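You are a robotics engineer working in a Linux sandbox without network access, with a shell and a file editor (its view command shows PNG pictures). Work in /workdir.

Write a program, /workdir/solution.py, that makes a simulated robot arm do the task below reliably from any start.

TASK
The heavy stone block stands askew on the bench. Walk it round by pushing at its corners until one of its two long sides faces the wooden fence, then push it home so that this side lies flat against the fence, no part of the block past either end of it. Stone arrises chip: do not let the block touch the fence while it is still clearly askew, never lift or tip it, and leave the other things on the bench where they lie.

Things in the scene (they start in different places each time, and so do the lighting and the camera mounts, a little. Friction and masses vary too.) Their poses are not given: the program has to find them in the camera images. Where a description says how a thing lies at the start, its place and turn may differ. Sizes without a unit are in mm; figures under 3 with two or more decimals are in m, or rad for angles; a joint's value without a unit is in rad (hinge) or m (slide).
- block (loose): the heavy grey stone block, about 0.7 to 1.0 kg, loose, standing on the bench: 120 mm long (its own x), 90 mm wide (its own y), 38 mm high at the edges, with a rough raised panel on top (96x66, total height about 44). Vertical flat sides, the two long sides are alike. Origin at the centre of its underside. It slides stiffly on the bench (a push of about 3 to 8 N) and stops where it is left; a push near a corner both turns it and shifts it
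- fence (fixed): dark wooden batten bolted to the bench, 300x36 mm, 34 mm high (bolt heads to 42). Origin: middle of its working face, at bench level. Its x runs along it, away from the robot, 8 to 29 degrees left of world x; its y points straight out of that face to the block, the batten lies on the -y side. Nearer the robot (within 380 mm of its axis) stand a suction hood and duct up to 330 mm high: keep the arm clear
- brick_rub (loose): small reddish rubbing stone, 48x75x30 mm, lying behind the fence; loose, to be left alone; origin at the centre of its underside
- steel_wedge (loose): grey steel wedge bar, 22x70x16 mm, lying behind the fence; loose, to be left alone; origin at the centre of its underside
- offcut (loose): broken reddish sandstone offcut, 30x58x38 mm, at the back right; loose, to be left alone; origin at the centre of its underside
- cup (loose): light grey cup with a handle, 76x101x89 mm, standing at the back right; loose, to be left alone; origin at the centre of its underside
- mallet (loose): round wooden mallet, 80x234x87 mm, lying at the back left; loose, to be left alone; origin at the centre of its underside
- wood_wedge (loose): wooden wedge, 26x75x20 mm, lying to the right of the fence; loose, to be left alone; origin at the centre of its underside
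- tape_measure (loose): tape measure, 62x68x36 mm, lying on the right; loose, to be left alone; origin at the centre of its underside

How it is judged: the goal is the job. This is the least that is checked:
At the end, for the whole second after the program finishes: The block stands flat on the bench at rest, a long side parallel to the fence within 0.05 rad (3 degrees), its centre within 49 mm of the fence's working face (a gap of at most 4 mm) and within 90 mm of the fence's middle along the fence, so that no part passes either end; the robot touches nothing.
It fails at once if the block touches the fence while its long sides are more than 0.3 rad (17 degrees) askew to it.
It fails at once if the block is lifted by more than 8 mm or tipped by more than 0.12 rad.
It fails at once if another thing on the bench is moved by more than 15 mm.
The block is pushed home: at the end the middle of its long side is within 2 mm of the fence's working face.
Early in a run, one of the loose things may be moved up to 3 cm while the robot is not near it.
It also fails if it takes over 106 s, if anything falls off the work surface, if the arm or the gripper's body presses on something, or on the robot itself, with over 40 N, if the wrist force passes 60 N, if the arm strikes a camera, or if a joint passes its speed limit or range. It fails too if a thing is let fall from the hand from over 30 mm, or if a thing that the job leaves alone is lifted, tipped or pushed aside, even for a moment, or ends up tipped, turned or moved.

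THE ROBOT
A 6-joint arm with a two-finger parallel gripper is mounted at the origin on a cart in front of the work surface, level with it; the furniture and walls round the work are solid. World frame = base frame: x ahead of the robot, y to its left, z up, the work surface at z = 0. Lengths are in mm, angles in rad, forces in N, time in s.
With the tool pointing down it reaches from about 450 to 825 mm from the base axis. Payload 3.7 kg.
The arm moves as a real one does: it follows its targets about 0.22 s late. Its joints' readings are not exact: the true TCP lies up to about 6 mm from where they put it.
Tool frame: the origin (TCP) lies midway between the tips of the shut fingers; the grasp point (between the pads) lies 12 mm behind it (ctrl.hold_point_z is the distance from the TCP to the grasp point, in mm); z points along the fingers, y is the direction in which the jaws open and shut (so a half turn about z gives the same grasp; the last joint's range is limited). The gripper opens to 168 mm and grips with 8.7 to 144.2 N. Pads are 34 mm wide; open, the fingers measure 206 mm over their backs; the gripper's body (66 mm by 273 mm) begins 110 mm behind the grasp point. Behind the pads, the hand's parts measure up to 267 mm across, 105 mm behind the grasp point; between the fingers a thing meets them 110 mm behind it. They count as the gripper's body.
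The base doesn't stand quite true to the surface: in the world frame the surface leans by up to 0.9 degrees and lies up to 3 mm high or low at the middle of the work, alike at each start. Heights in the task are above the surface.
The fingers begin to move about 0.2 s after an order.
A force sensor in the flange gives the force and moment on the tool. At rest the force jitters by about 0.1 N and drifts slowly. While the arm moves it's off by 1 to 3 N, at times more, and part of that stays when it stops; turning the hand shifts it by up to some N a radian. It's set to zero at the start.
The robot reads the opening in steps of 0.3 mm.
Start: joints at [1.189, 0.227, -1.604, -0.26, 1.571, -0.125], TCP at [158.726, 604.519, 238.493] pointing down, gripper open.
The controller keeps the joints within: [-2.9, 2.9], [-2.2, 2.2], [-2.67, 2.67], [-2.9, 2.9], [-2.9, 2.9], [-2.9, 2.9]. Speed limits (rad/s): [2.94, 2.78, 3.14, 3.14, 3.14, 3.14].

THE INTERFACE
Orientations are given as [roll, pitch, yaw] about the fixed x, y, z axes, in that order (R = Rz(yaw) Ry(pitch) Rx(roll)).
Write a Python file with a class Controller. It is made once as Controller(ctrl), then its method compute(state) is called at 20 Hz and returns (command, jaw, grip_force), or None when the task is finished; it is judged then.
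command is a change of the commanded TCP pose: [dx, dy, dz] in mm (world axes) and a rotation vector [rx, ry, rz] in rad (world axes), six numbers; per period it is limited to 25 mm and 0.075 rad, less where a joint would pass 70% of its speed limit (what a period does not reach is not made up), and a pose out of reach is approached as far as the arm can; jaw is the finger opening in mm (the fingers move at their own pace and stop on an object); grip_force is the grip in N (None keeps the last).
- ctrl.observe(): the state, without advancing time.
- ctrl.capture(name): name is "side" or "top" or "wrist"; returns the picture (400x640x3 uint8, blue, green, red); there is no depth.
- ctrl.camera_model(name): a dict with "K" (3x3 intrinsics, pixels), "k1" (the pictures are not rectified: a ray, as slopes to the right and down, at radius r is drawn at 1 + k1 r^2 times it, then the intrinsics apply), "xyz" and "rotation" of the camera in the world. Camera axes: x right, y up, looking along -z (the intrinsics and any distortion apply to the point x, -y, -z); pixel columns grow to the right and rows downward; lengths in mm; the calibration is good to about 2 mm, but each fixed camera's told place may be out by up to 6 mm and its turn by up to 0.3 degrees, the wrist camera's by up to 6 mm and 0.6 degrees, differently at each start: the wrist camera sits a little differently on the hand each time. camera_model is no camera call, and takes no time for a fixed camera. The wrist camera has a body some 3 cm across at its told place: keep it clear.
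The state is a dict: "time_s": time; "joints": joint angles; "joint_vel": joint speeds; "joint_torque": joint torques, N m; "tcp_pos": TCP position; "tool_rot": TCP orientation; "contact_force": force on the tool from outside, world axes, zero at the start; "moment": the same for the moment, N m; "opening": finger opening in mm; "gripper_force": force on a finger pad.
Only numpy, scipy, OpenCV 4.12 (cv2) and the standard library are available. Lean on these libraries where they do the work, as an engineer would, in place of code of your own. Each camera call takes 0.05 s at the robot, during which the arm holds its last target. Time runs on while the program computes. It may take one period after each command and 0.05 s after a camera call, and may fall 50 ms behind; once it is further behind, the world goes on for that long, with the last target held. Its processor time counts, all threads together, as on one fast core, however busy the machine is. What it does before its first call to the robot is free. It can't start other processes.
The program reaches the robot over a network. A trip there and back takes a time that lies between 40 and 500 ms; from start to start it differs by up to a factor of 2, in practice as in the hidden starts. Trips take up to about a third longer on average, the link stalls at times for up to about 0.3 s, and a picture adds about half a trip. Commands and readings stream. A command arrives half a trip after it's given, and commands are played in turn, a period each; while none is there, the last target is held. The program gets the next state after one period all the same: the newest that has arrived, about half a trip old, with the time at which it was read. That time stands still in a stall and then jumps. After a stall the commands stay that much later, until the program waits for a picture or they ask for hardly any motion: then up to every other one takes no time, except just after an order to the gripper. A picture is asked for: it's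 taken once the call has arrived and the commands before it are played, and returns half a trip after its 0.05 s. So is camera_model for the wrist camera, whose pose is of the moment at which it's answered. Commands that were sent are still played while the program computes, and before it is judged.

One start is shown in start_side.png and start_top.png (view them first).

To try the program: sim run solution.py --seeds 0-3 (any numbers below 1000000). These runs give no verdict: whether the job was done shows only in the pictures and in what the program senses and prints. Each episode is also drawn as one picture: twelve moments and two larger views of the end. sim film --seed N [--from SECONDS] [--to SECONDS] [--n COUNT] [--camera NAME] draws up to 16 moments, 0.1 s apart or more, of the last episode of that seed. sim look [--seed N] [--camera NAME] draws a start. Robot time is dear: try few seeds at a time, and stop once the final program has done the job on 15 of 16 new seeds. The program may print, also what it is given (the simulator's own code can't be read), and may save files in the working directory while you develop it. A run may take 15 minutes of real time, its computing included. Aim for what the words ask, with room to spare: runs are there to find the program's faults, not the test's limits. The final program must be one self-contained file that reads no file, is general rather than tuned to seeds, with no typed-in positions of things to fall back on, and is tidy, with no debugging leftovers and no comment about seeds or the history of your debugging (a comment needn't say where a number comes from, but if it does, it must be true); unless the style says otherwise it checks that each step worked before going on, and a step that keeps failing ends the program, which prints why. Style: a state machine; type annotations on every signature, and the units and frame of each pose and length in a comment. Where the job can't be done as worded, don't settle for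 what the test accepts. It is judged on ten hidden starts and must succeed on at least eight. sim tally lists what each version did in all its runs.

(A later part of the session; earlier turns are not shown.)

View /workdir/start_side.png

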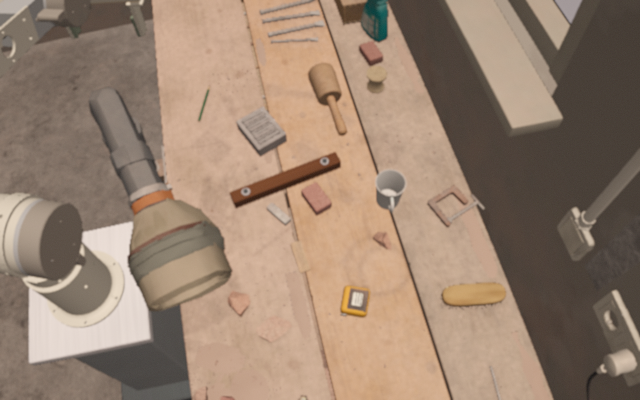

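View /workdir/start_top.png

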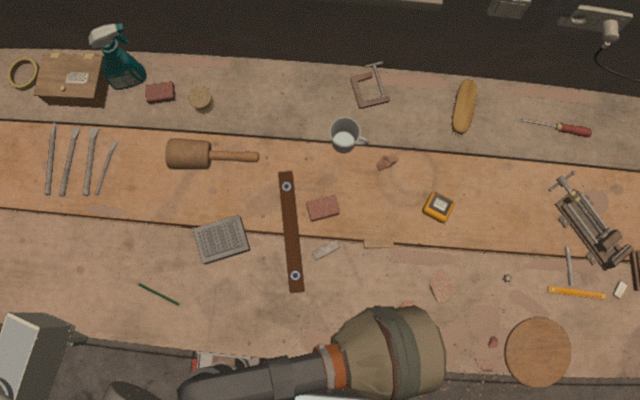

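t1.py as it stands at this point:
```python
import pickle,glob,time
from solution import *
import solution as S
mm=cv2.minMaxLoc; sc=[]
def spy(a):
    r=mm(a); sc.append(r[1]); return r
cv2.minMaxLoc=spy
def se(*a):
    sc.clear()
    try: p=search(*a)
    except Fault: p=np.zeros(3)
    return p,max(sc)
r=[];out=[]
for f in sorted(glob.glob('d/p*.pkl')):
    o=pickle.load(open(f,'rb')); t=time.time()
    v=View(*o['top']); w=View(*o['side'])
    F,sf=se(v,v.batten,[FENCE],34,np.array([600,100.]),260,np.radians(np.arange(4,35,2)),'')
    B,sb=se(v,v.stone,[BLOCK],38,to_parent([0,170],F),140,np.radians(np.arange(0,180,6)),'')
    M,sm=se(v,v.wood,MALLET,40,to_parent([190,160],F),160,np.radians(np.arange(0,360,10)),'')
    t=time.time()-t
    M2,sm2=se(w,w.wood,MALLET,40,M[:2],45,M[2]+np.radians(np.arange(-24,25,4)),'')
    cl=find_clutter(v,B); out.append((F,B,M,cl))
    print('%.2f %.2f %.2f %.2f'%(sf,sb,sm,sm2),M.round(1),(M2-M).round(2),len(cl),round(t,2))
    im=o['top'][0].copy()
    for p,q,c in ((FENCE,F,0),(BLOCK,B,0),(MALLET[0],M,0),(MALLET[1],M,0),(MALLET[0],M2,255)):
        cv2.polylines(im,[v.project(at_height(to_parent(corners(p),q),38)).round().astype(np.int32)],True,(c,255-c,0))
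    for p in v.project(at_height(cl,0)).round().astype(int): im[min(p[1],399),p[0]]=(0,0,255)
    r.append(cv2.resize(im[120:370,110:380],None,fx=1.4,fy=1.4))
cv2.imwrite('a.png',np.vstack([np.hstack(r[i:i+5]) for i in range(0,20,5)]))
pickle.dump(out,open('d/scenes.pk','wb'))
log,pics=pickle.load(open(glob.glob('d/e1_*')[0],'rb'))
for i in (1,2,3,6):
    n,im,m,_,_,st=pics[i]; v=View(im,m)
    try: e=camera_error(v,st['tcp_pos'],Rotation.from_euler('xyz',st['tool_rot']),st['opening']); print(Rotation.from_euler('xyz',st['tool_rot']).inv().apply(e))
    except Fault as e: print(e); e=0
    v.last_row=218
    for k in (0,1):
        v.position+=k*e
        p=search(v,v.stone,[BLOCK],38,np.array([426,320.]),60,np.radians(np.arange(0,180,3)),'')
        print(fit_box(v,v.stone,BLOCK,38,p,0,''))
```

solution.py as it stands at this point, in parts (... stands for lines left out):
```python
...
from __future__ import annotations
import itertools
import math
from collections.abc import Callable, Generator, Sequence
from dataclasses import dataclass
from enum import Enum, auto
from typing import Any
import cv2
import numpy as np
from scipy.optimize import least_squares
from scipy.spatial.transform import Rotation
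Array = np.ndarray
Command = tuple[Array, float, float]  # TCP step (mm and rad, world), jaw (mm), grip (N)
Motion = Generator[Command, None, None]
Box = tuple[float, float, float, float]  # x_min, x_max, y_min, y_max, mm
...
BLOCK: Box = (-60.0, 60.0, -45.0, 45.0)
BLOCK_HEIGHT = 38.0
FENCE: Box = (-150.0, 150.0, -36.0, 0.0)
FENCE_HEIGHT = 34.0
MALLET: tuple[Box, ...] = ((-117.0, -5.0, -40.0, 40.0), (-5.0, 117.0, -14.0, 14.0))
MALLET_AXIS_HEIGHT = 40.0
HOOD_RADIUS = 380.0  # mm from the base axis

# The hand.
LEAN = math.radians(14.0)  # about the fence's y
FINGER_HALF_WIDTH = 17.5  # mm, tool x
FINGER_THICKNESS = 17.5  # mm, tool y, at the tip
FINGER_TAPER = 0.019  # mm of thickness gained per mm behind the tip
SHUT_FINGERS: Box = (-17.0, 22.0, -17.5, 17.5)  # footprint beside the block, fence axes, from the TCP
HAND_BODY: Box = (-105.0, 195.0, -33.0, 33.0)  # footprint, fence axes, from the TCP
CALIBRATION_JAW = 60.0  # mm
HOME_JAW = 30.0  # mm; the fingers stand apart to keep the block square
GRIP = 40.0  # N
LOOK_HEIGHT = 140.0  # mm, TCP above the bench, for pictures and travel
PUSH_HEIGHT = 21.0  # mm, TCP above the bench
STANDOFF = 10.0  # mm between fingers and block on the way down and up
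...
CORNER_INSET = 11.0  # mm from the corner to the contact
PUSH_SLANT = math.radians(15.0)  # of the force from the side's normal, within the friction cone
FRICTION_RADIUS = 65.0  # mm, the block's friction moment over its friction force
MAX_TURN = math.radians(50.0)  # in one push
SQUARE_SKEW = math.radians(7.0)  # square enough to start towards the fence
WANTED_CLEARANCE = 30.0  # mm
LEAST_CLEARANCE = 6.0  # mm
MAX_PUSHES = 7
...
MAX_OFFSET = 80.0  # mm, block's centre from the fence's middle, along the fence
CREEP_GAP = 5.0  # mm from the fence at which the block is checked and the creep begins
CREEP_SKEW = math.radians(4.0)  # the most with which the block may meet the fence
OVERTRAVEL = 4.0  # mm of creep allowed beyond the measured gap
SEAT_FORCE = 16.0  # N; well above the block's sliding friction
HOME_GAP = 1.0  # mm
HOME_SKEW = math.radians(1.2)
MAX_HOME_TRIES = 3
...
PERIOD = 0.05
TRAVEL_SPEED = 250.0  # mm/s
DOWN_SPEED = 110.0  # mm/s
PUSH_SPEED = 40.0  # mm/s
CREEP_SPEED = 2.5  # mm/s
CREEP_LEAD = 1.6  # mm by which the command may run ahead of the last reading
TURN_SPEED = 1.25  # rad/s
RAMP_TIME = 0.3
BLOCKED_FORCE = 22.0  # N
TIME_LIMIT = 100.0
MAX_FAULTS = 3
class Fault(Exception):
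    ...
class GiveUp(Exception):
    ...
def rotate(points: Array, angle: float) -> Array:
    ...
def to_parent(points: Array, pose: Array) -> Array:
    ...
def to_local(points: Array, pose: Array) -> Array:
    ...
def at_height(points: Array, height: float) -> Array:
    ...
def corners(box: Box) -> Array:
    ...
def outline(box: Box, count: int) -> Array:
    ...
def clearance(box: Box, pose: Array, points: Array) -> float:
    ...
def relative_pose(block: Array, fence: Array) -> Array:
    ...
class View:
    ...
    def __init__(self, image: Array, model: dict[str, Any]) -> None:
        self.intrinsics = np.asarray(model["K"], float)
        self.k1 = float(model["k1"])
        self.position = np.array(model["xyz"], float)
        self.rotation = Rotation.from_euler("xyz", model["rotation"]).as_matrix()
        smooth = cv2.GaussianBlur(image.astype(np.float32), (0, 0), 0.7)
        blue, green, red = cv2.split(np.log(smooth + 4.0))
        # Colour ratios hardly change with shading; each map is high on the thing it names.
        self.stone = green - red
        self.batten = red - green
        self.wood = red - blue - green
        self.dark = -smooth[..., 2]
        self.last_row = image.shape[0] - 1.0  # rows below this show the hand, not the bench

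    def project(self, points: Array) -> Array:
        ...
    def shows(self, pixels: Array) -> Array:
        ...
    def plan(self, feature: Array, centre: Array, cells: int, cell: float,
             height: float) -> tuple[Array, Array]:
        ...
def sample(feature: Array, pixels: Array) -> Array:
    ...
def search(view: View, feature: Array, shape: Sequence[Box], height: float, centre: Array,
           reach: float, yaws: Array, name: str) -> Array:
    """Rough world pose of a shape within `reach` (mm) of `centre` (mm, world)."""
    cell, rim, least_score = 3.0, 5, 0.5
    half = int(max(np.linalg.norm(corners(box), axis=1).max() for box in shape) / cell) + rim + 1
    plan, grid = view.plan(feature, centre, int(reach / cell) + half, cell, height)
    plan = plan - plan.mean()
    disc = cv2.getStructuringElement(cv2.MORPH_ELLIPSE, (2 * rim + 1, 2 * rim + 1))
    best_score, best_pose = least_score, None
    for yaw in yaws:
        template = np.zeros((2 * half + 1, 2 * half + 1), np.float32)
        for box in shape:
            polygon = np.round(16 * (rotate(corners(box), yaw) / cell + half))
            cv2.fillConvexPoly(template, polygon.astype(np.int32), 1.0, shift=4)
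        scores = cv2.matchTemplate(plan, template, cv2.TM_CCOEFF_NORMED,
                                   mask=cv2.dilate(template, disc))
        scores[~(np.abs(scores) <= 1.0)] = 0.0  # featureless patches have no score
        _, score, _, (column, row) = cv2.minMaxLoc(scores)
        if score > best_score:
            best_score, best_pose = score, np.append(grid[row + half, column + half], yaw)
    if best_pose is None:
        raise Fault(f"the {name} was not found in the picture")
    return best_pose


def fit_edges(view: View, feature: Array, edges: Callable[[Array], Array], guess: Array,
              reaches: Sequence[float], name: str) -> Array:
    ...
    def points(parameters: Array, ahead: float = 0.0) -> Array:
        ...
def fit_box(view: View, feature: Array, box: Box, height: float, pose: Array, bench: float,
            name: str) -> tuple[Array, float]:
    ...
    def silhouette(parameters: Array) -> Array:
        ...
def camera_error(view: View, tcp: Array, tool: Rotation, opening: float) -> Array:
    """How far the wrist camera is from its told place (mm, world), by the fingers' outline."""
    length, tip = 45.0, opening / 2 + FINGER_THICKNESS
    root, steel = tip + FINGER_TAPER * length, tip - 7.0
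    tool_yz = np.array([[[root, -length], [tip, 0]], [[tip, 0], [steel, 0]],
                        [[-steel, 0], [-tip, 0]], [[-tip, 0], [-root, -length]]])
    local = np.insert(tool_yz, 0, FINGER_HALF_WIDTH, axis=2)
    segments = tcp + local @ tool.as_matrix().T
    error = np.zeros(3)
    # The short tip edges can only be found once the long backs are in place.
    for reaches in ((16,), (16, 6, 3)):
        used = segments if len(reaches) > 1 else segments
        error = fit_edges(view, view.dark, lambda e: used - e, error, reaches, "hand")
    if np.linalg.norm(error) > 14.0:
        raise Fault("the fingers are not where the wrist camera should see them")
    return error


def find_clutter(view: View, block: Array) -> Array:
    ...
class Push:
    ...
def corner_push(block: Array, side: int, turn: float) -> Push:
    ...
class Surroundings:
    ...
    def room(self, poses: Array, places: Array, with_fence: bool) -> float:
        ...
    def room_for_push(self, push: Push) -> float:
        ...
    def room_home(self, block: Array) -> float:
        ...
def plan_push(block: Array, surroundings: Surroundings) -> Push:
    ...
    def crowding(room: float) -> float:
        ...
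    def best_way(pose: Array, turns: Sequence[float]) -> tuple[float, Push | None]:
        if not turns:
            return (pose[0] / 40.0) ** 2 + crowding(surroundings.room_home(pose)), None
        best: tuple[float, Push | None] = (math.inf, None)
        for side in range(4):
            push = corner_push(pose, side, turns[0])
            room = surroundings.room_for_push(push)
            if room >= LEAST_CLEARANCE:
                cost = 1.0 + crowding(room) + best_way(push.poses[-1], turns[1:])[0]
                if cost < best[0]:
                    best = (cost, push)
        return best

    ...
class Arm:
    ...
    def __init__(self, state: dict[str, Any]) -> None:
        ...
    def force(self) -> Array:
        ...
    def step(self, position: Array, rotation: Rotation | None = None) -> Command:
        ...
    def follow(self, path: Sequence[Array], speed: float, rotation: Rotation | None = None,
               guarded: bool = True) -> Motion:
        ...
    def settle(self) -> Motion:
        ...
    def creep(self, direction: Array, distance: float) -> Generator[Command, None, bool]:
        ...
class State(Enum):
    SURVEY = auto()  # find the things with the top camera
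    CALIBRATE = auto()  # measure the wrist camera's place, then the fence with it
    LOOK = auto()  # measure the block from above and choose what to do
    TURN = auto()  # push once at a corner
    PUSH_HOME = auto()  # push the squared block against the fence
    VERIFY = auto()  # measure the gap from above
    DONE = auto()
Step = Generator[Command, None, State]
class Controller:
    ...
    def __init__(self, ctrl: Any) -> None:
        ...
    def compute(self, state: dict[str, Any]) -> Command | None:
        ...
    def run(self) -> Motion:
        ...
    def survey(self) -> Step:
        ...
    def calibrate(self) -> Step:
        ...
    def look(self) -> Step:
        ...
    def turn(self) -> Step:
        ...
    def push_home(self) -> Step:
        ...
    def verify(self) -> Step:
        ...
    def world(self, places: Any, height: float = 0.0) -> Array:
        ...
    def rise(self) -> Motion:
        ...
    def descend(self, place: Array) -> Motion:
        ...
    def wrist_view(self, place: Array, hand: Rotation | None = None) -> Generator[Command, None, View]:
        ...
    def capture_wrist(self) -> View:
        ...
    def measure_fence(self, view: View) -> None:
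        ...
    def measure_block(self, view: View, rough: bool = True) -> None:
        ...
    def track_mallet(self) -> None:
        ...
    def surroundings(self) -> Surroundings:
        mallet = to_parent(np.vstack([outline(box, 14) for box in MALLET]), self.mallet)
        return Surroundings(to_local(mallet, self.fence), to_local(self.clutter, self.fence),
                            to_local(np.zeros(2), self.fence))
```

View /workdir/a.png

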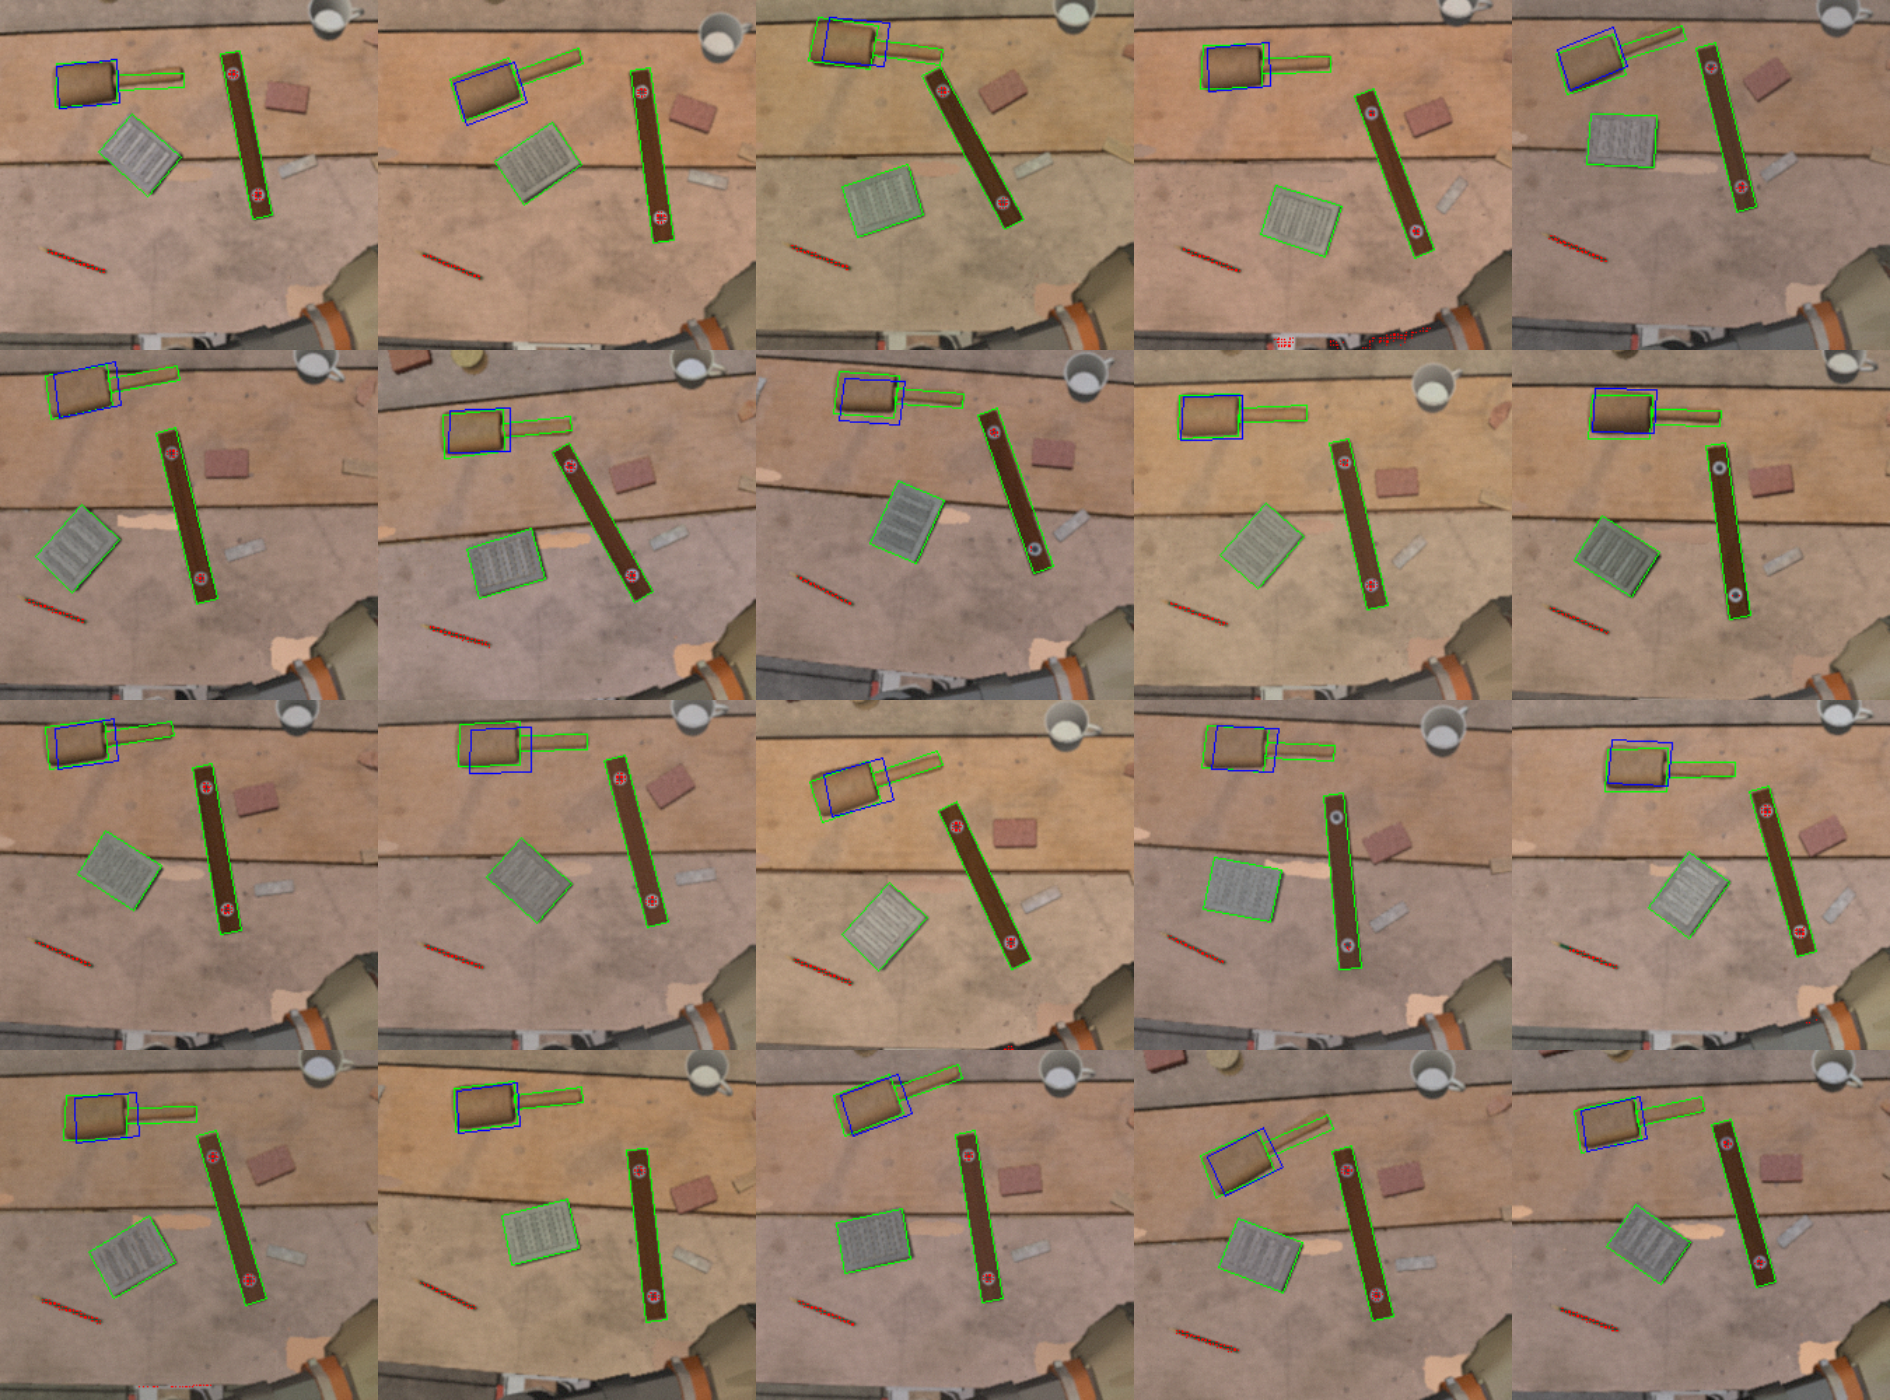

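```bash
cd /workdir; python3 - <<'E'
s=open('solution.py').read()
s=s.replace("FINGER_THICKNESS = 17.5","FINGER_THICKNESS = 17.85")
s=s.replace('''    error = np.zeros(3)
    # The short tip edges can only be found once the long backs are in place.
    for reaches in ((16,), (16, 6, 3)):
        used = segments if len(reaches) > 1 else segments
        error = fit_edges(view, view.dark, lambda e: used - e, error, reaches, "hand")
''','''    error = fit_edges(view, view.dark, lambda e: segments - e, np.zeros(3), (18, 18, 6, 3), "hand")
''')
s=s.replace('''        return Surroundings(to_local(mallet, self.fence), to_local(self.clutter, self.fence),
''','''        clutter = to_local(self.clutter, self.fence)
        return Surroundings(to_local(mallet, self.fence), clutter[clutter[:, 1] > 10.0],
''')
s=s.replace("3.0, 5, 0.5","3.0, 5, 0.4")
open('solution.py','w').write(s)
E
python3 t1.py | tail -12
cat > t2.py <<'E'
import pickle,glob,time
from solution import *
mm=cv2.minMaxLoc; sc=[]
def spy(a):
    r=mm(a); sc.append(r[1]); return r
cv2.minMaxLoc=spy
scenes=pickle.load(open('d/scenes.pk','rb'))
for a,b,c in ((1,-1,-1),(1,-1,-.5),(1,-1,-.25),(1,-1,0),(0,-1,.7),(0,-1,.5)):
  res=[]
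  for f,(F,B,M,cl) in zip(sorted(glob.glob('d/p*.pkl')),scenes):
    o=pickle.load(open(f,'rb')); row=[]
    for n in ('top','side'):
        v=View(*o[n]); bl,g,r=cv2.split(np.log(cv2.GaussianBlur(o[n][0].astype(np.float32),(0,0),.7)+4))
        sc.clear()
        try: m=search(v,a*r+b*bl+c*g,MALLET,40,to_parent([190,160],F),160,np.radians(np.arange(0,360,10)),'')
        except Fault: m=M*0
        far=np.abs(np.arange(0,360,10)-np.degrees(M[2]))>45
        row+=[max(sc),np.array(sc)[far].max(),np.linalg.norm(m[:2]-M[:2])]
    res.append(row)
  res=np.array(res); print((a,b,c),'min',res.min(0).round(2),'max',res.max(0).round(2),(res[:,0]-res[:,1]).min().round(2))
for F,B,M,cl in scenes:
    cl=to_local(cl,F)
    S=Surroundings(to_local(to_parent(np.vstack([outline(b,14) for b in MALLET]),M),F),cl[cl[:,1]>10],to_local(np.zeros(2),F))
    b=relative_pose(B,F); s='%4.0f %4.0f %4.0f'%(b[0],b[1],np.degrees(b[2])); t=time.time()
    while abs(b[2])>.1:
        p=plan_push(b,S); b=p.poses[-1]; s+=' |room %3.0f -> %4.0f %4.0f %4.0f'%(S.room_for_push(p),b[0],b[1],np.degrees(b[2]))
    print(s,'home',round(S.room_home(b)),round(time.time()-t,2))
E
python3 t2.py
```

```text
[0.58110875 0.31210951 2.79657519]
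(array([424.73693771, 328.79961337,   1.2656486 ]), 4.16029010282652)
(array([425.18526705, 329.2800041 ,   1.26583956]), 1.3863900613785631)
[0.52898505 0.31430344 2.94993076]
(array([425.03014102, 329.77522805,   1.26625914]), 4.186429728996837)
(array([425.64164978, 329.63987955,   1.26639738]), 1.2379905368485)
[0.52672624 0.32628114 2.98822971]
(array([426.35261885, 329.18550384,   1.2648851 ]), 4.320631840035442)
(array([426.23386088, 328.56244818,   1.26458467]), 1.3237537567362578)
[0.6737032  0.33322788 2.69860428]
(array([426.41083109, 329.16326377,   1.26538881]), 4.139201652850506)
(array([426.30828054, 328.43197299,   1.26459812]), 1.494605037400302)
(1, -1, -1) min [0.55 0.4  0.   0.49 0.42 6.  ] max [ 0.78  0.59  0.    0.67  0.53 27.  ] 0.07
(1, -1, -0.5) min [0.6  0.41 0.   0.5  0.45 3.  ] max [ 0.79  0.6   6.    0.69  0.55 27.  ] 0.07
(1, -1, -0.25) min [0.61 0.44 0.   0.51 0.45 3.  ] max [ 0.79  0.61  6.    0.72  0.56 27.  ] 0.07
(1, -1, 0) min [0.6  0.45 0.   0.55 0.46 0.  ] max [ 0.77  0.6   9.    0.74  0.58 22.85] 0.05
(0, -1, 0.7) min [0.62 0.44 0.   0.51 0.47 3.  ] max [ 0.81  0.62  6.    0.7   0.56 27.  ] 0.07
(0, -1, 0.5) min [0.58 0.43 0.   0.5  0.44 3.  ] max [ 0.8   0.6   6.    0.68  0.54 27.  ] 0.07
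   1  173   38 |room  41 ->  -26  212    0 home 64 0.1
  10  178  -62 |room  31 ->  -23  159  -31 |room  52 ->   -4  192    0 home 58 0.3
  -8  161   80 |room  57 ->   39  148   40 |room  64 ->  -10  114    0 home 91 0.27
 -22  162   52 |room  68 ->  -37  139   34 |room  42 ->  -15  103    0 home 38 0.15
  21  167   74 |room  47 ->  -32  192   26 |room  61 ->    3  210    0 home 65 0.28
 -11  176  -56 |room  46 ->   18  195  -28 |room  52 ->    1  164    0 home 55 0.31
  16  163   78 |room  57 ->  -29  176   39 |room  67 ->   -2  137    0 home 84 0.21
   8  180  -42 |room  63 ->  -23  138    0 home 82 0.17
  -0  155  -54 |room  72 ->  -20  143  -35 |room  35 ->    3  179    0 home 65 0.32
 -17  176   50 |room  78 ->   22  130    0 home 96 0.16
  -9  157   48 |room  66 ->   28  111    0 home 105 0.17
 -20  178   34 |room  97 ->    3  142    0 home 116 0.17
   8  166  -68 |room  39 ->  -39  140  -24 |room  26 ->  -26  166    0 home 45 0.25
   3  154   74 |room  67 ->   46  139   37 |room  53 ->   -0  108    0 home 76 0.31
   4  150  -52 |room  65 ->  -29  189  -18 |room  24 ->  -20  210    0 home 29 0.21
 -18  163  -76 |room  29 ->  -26  202  -49 |room  39 ->   30  155    0 home 85 0.21
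  24  166  -82 |room  66 ->    9  225  -41 |room  52 ->  -20  184    0 home 36 0.24
 -12  172  -88 |room  48 ->   41  180  -44 |room  80 ->    9  138    0 home 109 0.28
   4  160   56 |room  32 ->   26  148   36 |room  39 ->    1  186    0 home 60 0.25
 -27  161   40 |room  76 ->    1  121    0 home 98 0.17
```

```bash
cd /workdir; sed -i 's/self.wood = red - blue - green/self.wood = red - blue - 0.5 * green/; s|            return (pose\[0\] / 40.0) \*\* 2 + crowding(surroundings.room_home(pose)), None|            detour = (pose[0] / 40.0) ** 2 + (pose[1] / 160.0) ** 2\n            return detour + crowding(surroundings.room_home(pose)), None|' solution.py
cat > dbg.txt <<'E'

import pickle,os
_C=Controller; _plan=plan_push
def plan_push(b,s):
    p=_plan(b,s); print('   plan',p.poses[-1][:2].round(),'room',round(s.room_for_push(p)),'from',(p.path[0]-b[:2]).round(),'to skew',round(math.degrees(p.poses[-1][2]))); return p
class Spy:
    def __init__(s,c): s.c=c; s.pics=[]
    def observe(s): return s.c.observe()
    def capture(s,n): s.im=s.c.capture(n); s.new=True; return s.im
    def camera_model(s,n):
        m=s.c.camera_model(n)
        if getattr(s,'new',0): s.pics.append((n,s.im,m,s.o.arm.position.copy(),0,s.o.arm.state))
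        s.new=False; return m
class Controller(_C):
    def __init__(s,c):
        s.spy=Spy(c); s.spy.o=s; s.log=[]; super().__init__(s.spy)
    def measure_block(s,v,rough=True):
        super().measure_block(v,rough); print('   t %.1f'%s.arm.state['time_s'],s.block[:2].round(1),round(math.degrees(s.block[2]),2),'bench %.1f %.1f'%(s.bench,s.fence_bench),'shift',s.camera_shift.round(1),'F',s.fence.round(3),'M',s.mallet.round())
    def compute(s,st):
        r=super().compute(st); a=s.arm
        s.log.append(np.r_[st['time_s'],to_local(a.position[:2],s.fence),a.position[2],to_local(st['tcp_pos'][:2],s.fence),st['tcp_pos'][2],rotate(a.force()[:2],-s.fence[2]),a.force()[2],st['joints']])
        if r is None: pickle.dump((np.array(s.log),s.spy.pics),open('d/r_%d.pkl'%os.getpid(),'wb')); print('   file',os.getpid())
        return r
E
cat solution.py dbg.txt > dbg.py; sim run dbg.py --seeds 2-3
```

```text
seed 2: ran (65.33 s, 1.99 s of it while the program computed)
  peaks (forces smoothed over 0.04 s; joint_speed as a share of its limit): {'wrist_N': 7.54, 'joint_speed': 0.3}
  printed:
       t 9.3 [  4.1 172.4] 40.59 bench 0.7 2.2 shift [ 1.3 -4.5  0.2] F [5.68695e+02 2.02515e+02 1.79000e-01] M [678. 411.   5.]
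    Block at x 4, y 172 mm from the fence, 40.6 degrees askew
       plan [ -9. 184.] room 35 from [  9. -84.] to skew 26
       t 17.5 [ -3.1 182.1] 22.06 bench 0.5 2.2 shift [ 1.3 -4.5  0.2] F [5.68695e+02 2.02515e+02 1.79000e-01] M [681. 408.   5.]
    Block at x -3, y 182 mm from the fence, 22.1 degrees askew
       plan [  9. 158.] room 39 from [ 7. 78.] to skew 0
       t 25.1 [  3.  160.2] -5.3 bench 0.9 2.2 shift [ 1.3 -4.5  0.2] F [5.68695e+02 2.02515e+02 1.79000e-01] M [681. 408.   5.]
    Block at x 3, y 160 mm from the fence, -5.3 degrees askew
       t 32.0 [ 7.6 45.9] -0.14 bench 0.9 2.2 shift [ 1.3 -4.5  0.2] F [5.68695e+02 2.02515e+02 1.79000e-01] M [681. 408.   5.]
       t 39.9 [ 6.7 45.4] -0.37 bench 0.5 2.2 shift [ 1.3 -4.5  0.2] F [5.68695e+02 2.02515e+02 1.79000e-01] M [681. 408.   5.]
    Block at x 7, y 45 mm from the fence, -0.4 degrees askew
       t 44.0 [ 7.6 45.2] -0.39 bench 0.5 2.2 shift [ 1.3 -4.5  0.2] F [5.68695e+02 2.02515e+02 1.79000e-01] M [681. 405.   5.]
       t 51.4 [ 6.5 45.3] -0.23 bench 0.8 2.2 shift [ 1.3 -4.5  0.2] F [5.68695e+02 2.02515e+02 1.79000e-01] M [681. 405.   5.]
    Block at x 6, y 45 mm from the fence, -0.2 degrees askew
       t 55.5 [ 7.5 45. ] -0.22 bench 0.8 2.2 shift [ 1.3 -4.5  0.2] F [5.68695e+02 2.02515e+02 1.79000e-01] M [681. 405.   5.]
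       t 62.8 [ 6.4 45.1] -0.11 bench 0.6 2.2 shift [ 1.3 -4.5  0.2] F [5.68695e+02 2.02515e+02 1.79000e-01] M [681. 405.   5.]
    Block at x 6, y 45 mm from the fence, -0.1 degrees askew
    Stopped, job not done: the block is not home after 3 tries
       file 1407
seed 3: ran (78.31 s, 2.15 s of it while the program computed)
  peaks (forces smoothed over 0.04 s; joint_speed as a share of its limit): {'wrist_N': 8.25, 'joint_speed': 0.32}
  printed:
       t 10.3 [-21.7 163.3] 52.13 bench 1.5 2.1 shift [-1.  -0.6 -2.3] F [5.02615e+02 1.82882e+02 3.54000e-01] M [700. 387.   5.]
    Block at x -22, y 163 mm from the fence, 52.1 degrees askew
       plan [-36. 140.] room 69 from [81. 44.] to skew 34
       t 19.0 [-36.5 148.7] 29.07 bench 1.2 2.1 shift [-1.  -0.6 -2.3] F [5.02615e+02 1.82882e+02 3.54000e-01] M [703. 375.   5.]
    Block at x -36, y 149 mm from the fence, 29.1 degrees askew
       plan [-19. 117.] room 57 from [-1. 81.] to skew 0
       t 27.6 [-26.9 121.6] -8.13 bench 1.1 2.1 shift [-1.  -0.6 -2.3] F [5.02615e+02 1.82882e+02 3.54000e-01] M [703. 375.   5.]
    Block at x -27, y 122 mm from the fence, -8.1 degrees askew
       plan [-24. 131.] room 25 from [ 20. -69.] to skew 0
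       t 36.0 [-26.3 129.8] 1.5 bench 1.2 2.1 shift [-1.  -0.6 -2.3] F [5.02615e+02 1.82882e+02 3.54000e-01] M [703. 375.   5.]
    Block at x -26, y 130 mm from the fence, 1.5 degrees askew
       t 42.6 [-27.9  46. ] 0.02 bench 1.2 2.1 shift [-1.  -0.6 -2.3] F [5.02615e+02 1.82882e+02 3.54000e-01] M [703. 375.   5.]
       t 51.3 [-27.5  45.5] -0.24 bench 2.3 2.1 shift [-1.  -0.6 -2.3] F [5.02615e+02 1.82882e+02 3.54000e-01] M [703. 375.   5.]
    Block at x -28, y 45 mm from the fence, -0.2 degrees askew
       t 55.9 [-27.9  44.5] -0.25 bench 2.3 2.1 shift [-1.  -0.6 -2.3] F [5.02615e+02 1.82882e+02 3.54000e-01] M [703. 375.   5.]
       t 63.4 [-27.6  45. ] -0.08 bench 2.1 2.1 shift [-1.  -0.6 -2.3] F [5.02615e+02 1.82882e+02 3.54000e-01] M [703. 375.   5.]
    Block at x -28, y 45 mm from the fence, -0.1 degrees askew
       t 68.0 [-28.   44.2] -0.05 bench 2.1 2.1 shift [-1.  -0.6 -2.3] F [5.02615e+02 1.82882e+02 3.54000e-01] M [703. 375.   5.]
       t 75.2 [-27.6  44.9] 0.01 bench 2.2 2.1 shift [-1.  -0.6 -2.3] F [5.02615e+02 1.82882e+02 3.54000e-01] M [703. 375.   5.]
    Block at x -28, y 45 mm from the fence, 0.0 degrees askew
    Stopped, job not done: the block is not home after 3 tries
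       file 1408
seed 2 drawn, picture: /workdir/pics/film_23_2.png
seed 3 drawn, picture: /workdir/pics/film_23_3.png
2 run
```

```bash
cd /workdir; cat > pl.py <<'E'
import pickle,sys,numpy as np,cv2
np.set_printoptions(suppress=True,linewidth=200,precision=2)
L,pics=pickle.load(open('d/r_%s.pkl'%sys.argv[1],'rb'))
a,b,k=float(sys.argv[2]),float(sys.argv[3]),int(sys.argv[4])
print(L[(L[:,0]>a)&(L[:,0]<b)][::k,:10])
im=[p[1] for p in pics if p[0]=='wrist'][:12]
while len(im)%3: im.append(im[0]*0)
cv2.imwrite('a.png',np.vstack([np.hstack(im[i:i+3]) for i in range(0,len(im),3)]))
E
python3 pl.py 1408 38 50 4;python3 pl.py 1407 27 38 4
```

View /workdir/a.png

View /workdir/pics/film_23_3.png

```text
[[ 38.04 -26.25 203.91 140.34 -56.19 227.33 141.12  -0.05   0.21   0.58]
 [ 38.23 -26.25 203.91 127.72 -50.11 223.63 141.42  -1.36   0.48   0.28]
 [ 38.43 -26.25 203.91 106.08 -34.47 210.51 140.81  -0.2   -0.12  -0.03]
 [ 38.63 -26.25 203.91  84.45 -27.88 204.9  138.56  -0.45  -0.3    0.55]
 [ 38.84 -26.25 203.91  62.81 -25.72 204.78 126.65  -0.25  -0.23   0.89]
 [ 39.03 -26.25 203.91  41.18 -26.29 204.28 106.33  -0.27   0.21   0.69]
 [ 39.24 -26.25 203.91  24.95 -26.27 204.2   84.08   0.41   0.22   0.26]
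 [ 39.44 -26.25 202.92  22.24 -26.32 204.19  62.49  -0.22  -0.09   0.16]
 [ 39.64 -26.25 196.96  22.24 -26.54 204.16  41.14  -0.14   0.99   0.02]
 [ 39.83 -26.25 189.01  22.24 -26.87 203.93  26.93  -0.46   0.25  -0.83]
 [ 40.03 -26.25 181.06  22.24 -26.02 202.53  23.64  -0.53   0.5    0.97]
 [ 40.24 -26.25 173.11  22.24 -26.23 196.47  22.34  -0.17   0.77  -0.46]
 [ 40.44 -26.25 165.16  22.24 -26.06 189.31  22.52   0.58   1.73  -1.77]
 [ 40.64 -26.25 157.21  22.24 -26.15 181.38  22.44  -0.63   2.84  -0.76]
 [ 40.84 -26.25 149.26  22.24 -26.15 173.27  22.38   0.07   3.17  -0.21]
 [ 41.03 -26.25 141.32  22.24 -26.18 165.55  22.33  -0.14   2.05  -1.68]
 [ 41.23 -26.25 133.37  22.24 -26.15 157.63  22.37  -0.05   2.13  -1.9 ]
 [ 41.43 -26.25 125.42  22.24 -26.12 149.69  22.38  -0.28   1.58  -2.61]
 [ 41.63 -26.25 117.47  22.24 -26.11 141.75  22.39  -0.97   2.89  -1.33]
 [ 41.83 -26.25 112.83  22.24 -26.11 133.81  22.38  -0.58   1.85  -1.43]
 [ 42.03 -26.25 112.5   22.24 -26.1  125.85  22.39  -0.06   2.34  -2.14]
 [ 42.23 -26.25 112.5   22.24 -26.08 118.25  22.42  -0.27   1.95  -3.07]
 [ 42.44 -26.25 112.5   22.24 -26.08 113.75  22.42   0.03   2.53  -2.08]
 [ 42.64 -26.25 112.37  22.24 -26.1  113.04  22.42   0.09   3.07  -1.54]
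 [ 43.72 -26.25 111.87  22.24 -26.11 112.61  22.4   -0.04   3.06  -1.48]
 [ 43.92 -26.25 111.37  22.24 -26.12 112.62  22.4   -0.06   3.11  -1.5 ]
 [ 44.12 -26.25 110.87  22.24 -26.13 112.43  22.39  -0.12   3.17  -1.28]
 [ 44.33 -26.25 110.37  22.24 -26.15 111.94  22.39  -0.02   3.17  -0.84]
 [ 44.52 -26.25 109.88  22.24 -26.15 111.46  22.38  -0.76   2.9   -0.85]
 [ 44.72 -26.25 109.4   22.24 -26.15 110.98  22.38  -0.31   3.14  -1.25]
 [ 44.92 -26.25 108.9   22.24 -26.13 110.47  22.39  -0.52   2.92  -1.46]
 [ 45.12 -26.25 108.4   22.24 -26.16 110.    22.37  -0.7    2.89  -1.63]
 [ 45.32 -26.25 107.91  22.24 -26.12 109.51  22.4   -0.35   2.68  -1.64]
 [ 45.52 -26.25 107.49  22.24 -26.15 109.01  22.38  -0.29   3.25  -1.64]
 [ 45.73 -26.25 107.49  22.24 -26.15 108.51  22.38  -0.53   2.96  -2.02]
 [ 45.92 -26.25 107.49  22.24 -26.15 108.01  22.38  -0.22   2.92  -1.75]
 [ 46.12 -26.25 107.49  22.24 -26.16 107.69  22.37  -0.69   2.46  -2.03]
 [ 46.33 -26.25 107.49  22.24 -26.14 107.63  22.38  -0.44   2.46  -2.12]
 [ 46.52 -26.25 107.49  22.24 -26.15 107.62  22.38  -0.52   2.34  -2.34]
 [ 46.72 -26.25 107.49  22.24 -26.15 107.62  22.38  -0.44   2.32  -2.06]
 [ 46.92 -26.25 107.49  22.24 -26.14 107.63  22.38  -0.7    2.28  -2.3 ]
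 [ 47.12 -26.25 107.49  22.24 -26.14 107.63  22.4   -0.56   2.42  -2.43]
 [ 47.33 -26.25 107.49  22.24 -26.16 107.62  22.37  -0.56   2.25  -2.37]
 [ 47.52 -26.25 107.49  22.24 -26.15 107.61  22.38  -0.68   2.47  -2.34]
 [ 47.72 -26.25 107.49  22.24 -26.15 107.61  22.38  -0.49   2.55  -2.18]
 [ 47.92 -26.25 107.49  22.24 -26.15 107.63  22.38  -0.67   2.35  -2.39]
 [ 48.11 -26.25 107.49  22.24 -26.15 107.63  22.38  -0.62   2.3   -2.38]
 [ 48.33 -26.25 107.49  22.24 -26.16 107.61  22.37  -0.52   2.39  -2.41]
 [ 48.52 -26.25 107.77  22.24 -26.15 107.62  22.38  -0.53   2.45  -2.26]
 [ 48.73 -26.25 111.66  22.24 -26.14 107.63  22.39  -0.66   2.31  -2.31]
 [ 48.92 -26.25 116.66  22.24 -26.15 107.62  22.39  -0.67   2.65  -2.29]
 [ 49.12 -26.25 117.49  28.19 -26.17 107.66  22.38  -0.31   0.71  -0.99]
 [ 49.32 -26.25 117.49  63.89 -25.85 110.88  22.88  -0.63  -0.31   0.97]
 [ 49.52 -26.25 117.49 111.49 -26.11 116.02  22.65  -0.29   0.52  -0.53]
 [ 49.73 -26.25 117.49 139.26 -28.01 117.08  30.78  -0.49  -0.21  -2.35]
 [ 49.92 -34.83 123.63 141.24 -26.28 117.3   64.09  -0.9   -0.48  -1.05]]
[[ 27.02   2.98 238.29 111.11  -1.49 240.78 139.75   0.15  -0.77  -0.85]
 [ 27.22   2.98 238.29  89.48   2.8  239.08 135.47   0.35   0.4    0.91]
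 [ 27.42   2.98 238.29  67.84   2.98 238.97 118.79  -1.02  -0.16   0.36]
 [ 27.62   2.98 238.29  46.21   2.96 238.58  97.9   -0.92  -0.11  -0.36]
 [ 27.82   2.98 238.29  27.27   3.19 238.51  76.81  -0.58  -0.67  -0.13]
 [ 28.02   2.98 237.95  21.86   3.22 238.47  55.22   0.33   0.13  -0.  ]
 [ 28.22   2.98 233.3   21.86   2.85 238.32  34.85  -0.59  -0.73  -0.39]
 [ 28.42   2.98 225.31  21.86   2.68 238.08  24.32  -0.59   0.05  -0.3 ]
 [ 28.62   2.98 217.32  21.86   2.94 235.21  22.14  -0.08   0.33  -0.21]
 [ 28.81   2.98 209.34  21.86   3.14 228.67  22.07   0.57  -0.     0.91]
 [ 29.01   2.98 201.35  21.86   3.03 221.48  22.24  -1.08   2.39  -0.05]
 [ 29.22   2.98 193.36  21.86   3.04 213.13  22.15  -1.63   1.63   0.8 ]
 [ 29.41   2.98 185.38  21.86   3.18 205.19  22.07  -0.7    2.46  -0.28]
 [ 29.61   2.98 177.39  21.86   3.11 197.13  21.99  -0.3    2.63  -0.51]
 [ 29.82   2.98 169.4   21.86   3.07 188.76  21.93  -0.75   2.4   -1.37]
 [ 30.01   2.98 161.42  21.86   3.01 181.08  21.88  -0.87   2.19  -1.82]
 [ 30.21   2.98 153.43  21.86   3.02 173.12  21.9   -0.53   2.87  -2.19]
 [ 30.42   2.98 145.44  21.86   3.09 164.84  21.99  -0.47   2.    -2.05]
 [ 30.61   2.98 137.46  21.86   3.1  157.2   22.    -0.63   2.29  -2.13]
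 [ 30.81   2.98 129.47  21.86   3.09 149.21  21.99   0.22   1.93  -2.31]
 [ 31.01   2.98 121.48  21.86   3.09 141.25  22.    -0.69   1.71  -1.93]
 [ 31.21   2.98 114.5   21.86   3.11 133.26  22.02  -0.37   1.66  -1.96]
 [ 31.41   2.98 112.5   21.86   3.11 125.26  22.02  -0.12   2.72  -1.77]
 [ 31.62   2.98 112.5   21.86   3.13 117.47  22.04  -0.4    2.    -1.9 ]
 [ 31.82   2.98 112.5   21.86   3.2  113.63  22.1    0.12   2.09  -1.78]
 [ 32.59   2.98 112.25  21.86   3.12 112.69  22.05  -0.77   2.91  -0.55]
 [ 32.8    2.98 111.75  21.86   3.14 112.67  22.08  -0.79   3.03  -0.36]
 [ 32.99   2.98 111.25  21.86   3.1  112.53  22.05  -0.53   2.97  -0.17]
 [ 33.19   2.98 110.75  21.86   3.11 112.13  22.07  -0.74   2.91  -0.14]
 [ 33.4    2.98 110.25  21.86   3.1  111.62  22.05  -1.05   2.82   0.06]
 [ 33.6    2.98 109.75  21.86   3.08 111.11  22.03  -0.9    3.27   0.45]
 [ 33.79   2.98 109.25  21.86   3.09 110.63  22.03  -0.65   2.97   0.76]
 [ 34.     2.98 108.75  21.86   3.09 110.09  22.02  -0.64   2.4    0.23]
 [ 34.19   2.98 108.25  21.86   3.09 109.62  22.02  -0.36   2.48   0.07]
 [ 34.4    2.98 107.75  21.86   3.08 109.08  22.01  -0.01   2.7    0.04]
 [ 34.59   2.98 107.59  21.86   3.08 108.62  22.02  -0.09   2.91  -0.22]
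 [ 34.8    2.98 107.59  21.86   3.07 108.12  21.99  -0.48   2.52  -0.21]
 [ 34.99   2.98 107.59  21.86   3.03 107.92  21.99  -0.75   3.85  -0.26]
 [ 35.2    2.98 107.59  21.86   3.04 107.89  21.99  -1.07   4.46  -0.19]
 [ 35.4    2.98 107.59  21.86   3.04 107.88  22.    -1.04   4.81  -0.2 ]
 [ 35.6    2.98 107.59  21.86   3.04 107.87  22.01  -1.06   4.72  -0.22]
 [ 35.8    2.98 107.59  21.86   3.02 107.88  22.    -0.99   4.99  -0.5 ]
 [ 35.99   2.98 107.59  21.86   3.03 107.88  22.    -0.83   4.94  -0.33]
 [ 36.2    2.98 107.59  21.86   3.05 107.88  22.02  -0.99   4.89  -0.3 ]
 [ 36.4    2.98 107.59  21.86   3.04 107.87  22.01  -1.15   5.    -0.39]
 [ 36.59   2.98 107.59  21.86   3.04 107.88  22.01  -0.85   4.93  -0.19]
 [ 36.79   2.98 107.59  21.86   3.03 107.87  22.    -0.91   4.98  -0.35]
 [ 37.     2.98 107.59  21.86   3.04 107.86  22.    -0.86   5.1   -0.38]
 [ 37.2    2.98 107.59  21.86   3.04 107.87  22.    -1.06   4.99  -0.36]
 [ 37.39   2.98 107.59  21.86   3.03 107.89  22.    -0.98   5.06  -0.16]
 [ 37.59   2.98 109.59  21.86   3.02 107.88  22.    -0.97   4.9   -0.3 ]
 [ 37.79   2.98 115.59  21.86   3.03 107.91  22.01  -0.84   4.88  -0.13]
 [ 37.99   2.98 117.59  23.85   3.01 107.88  21.99  -0.65   3.58  -0.36]]
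```

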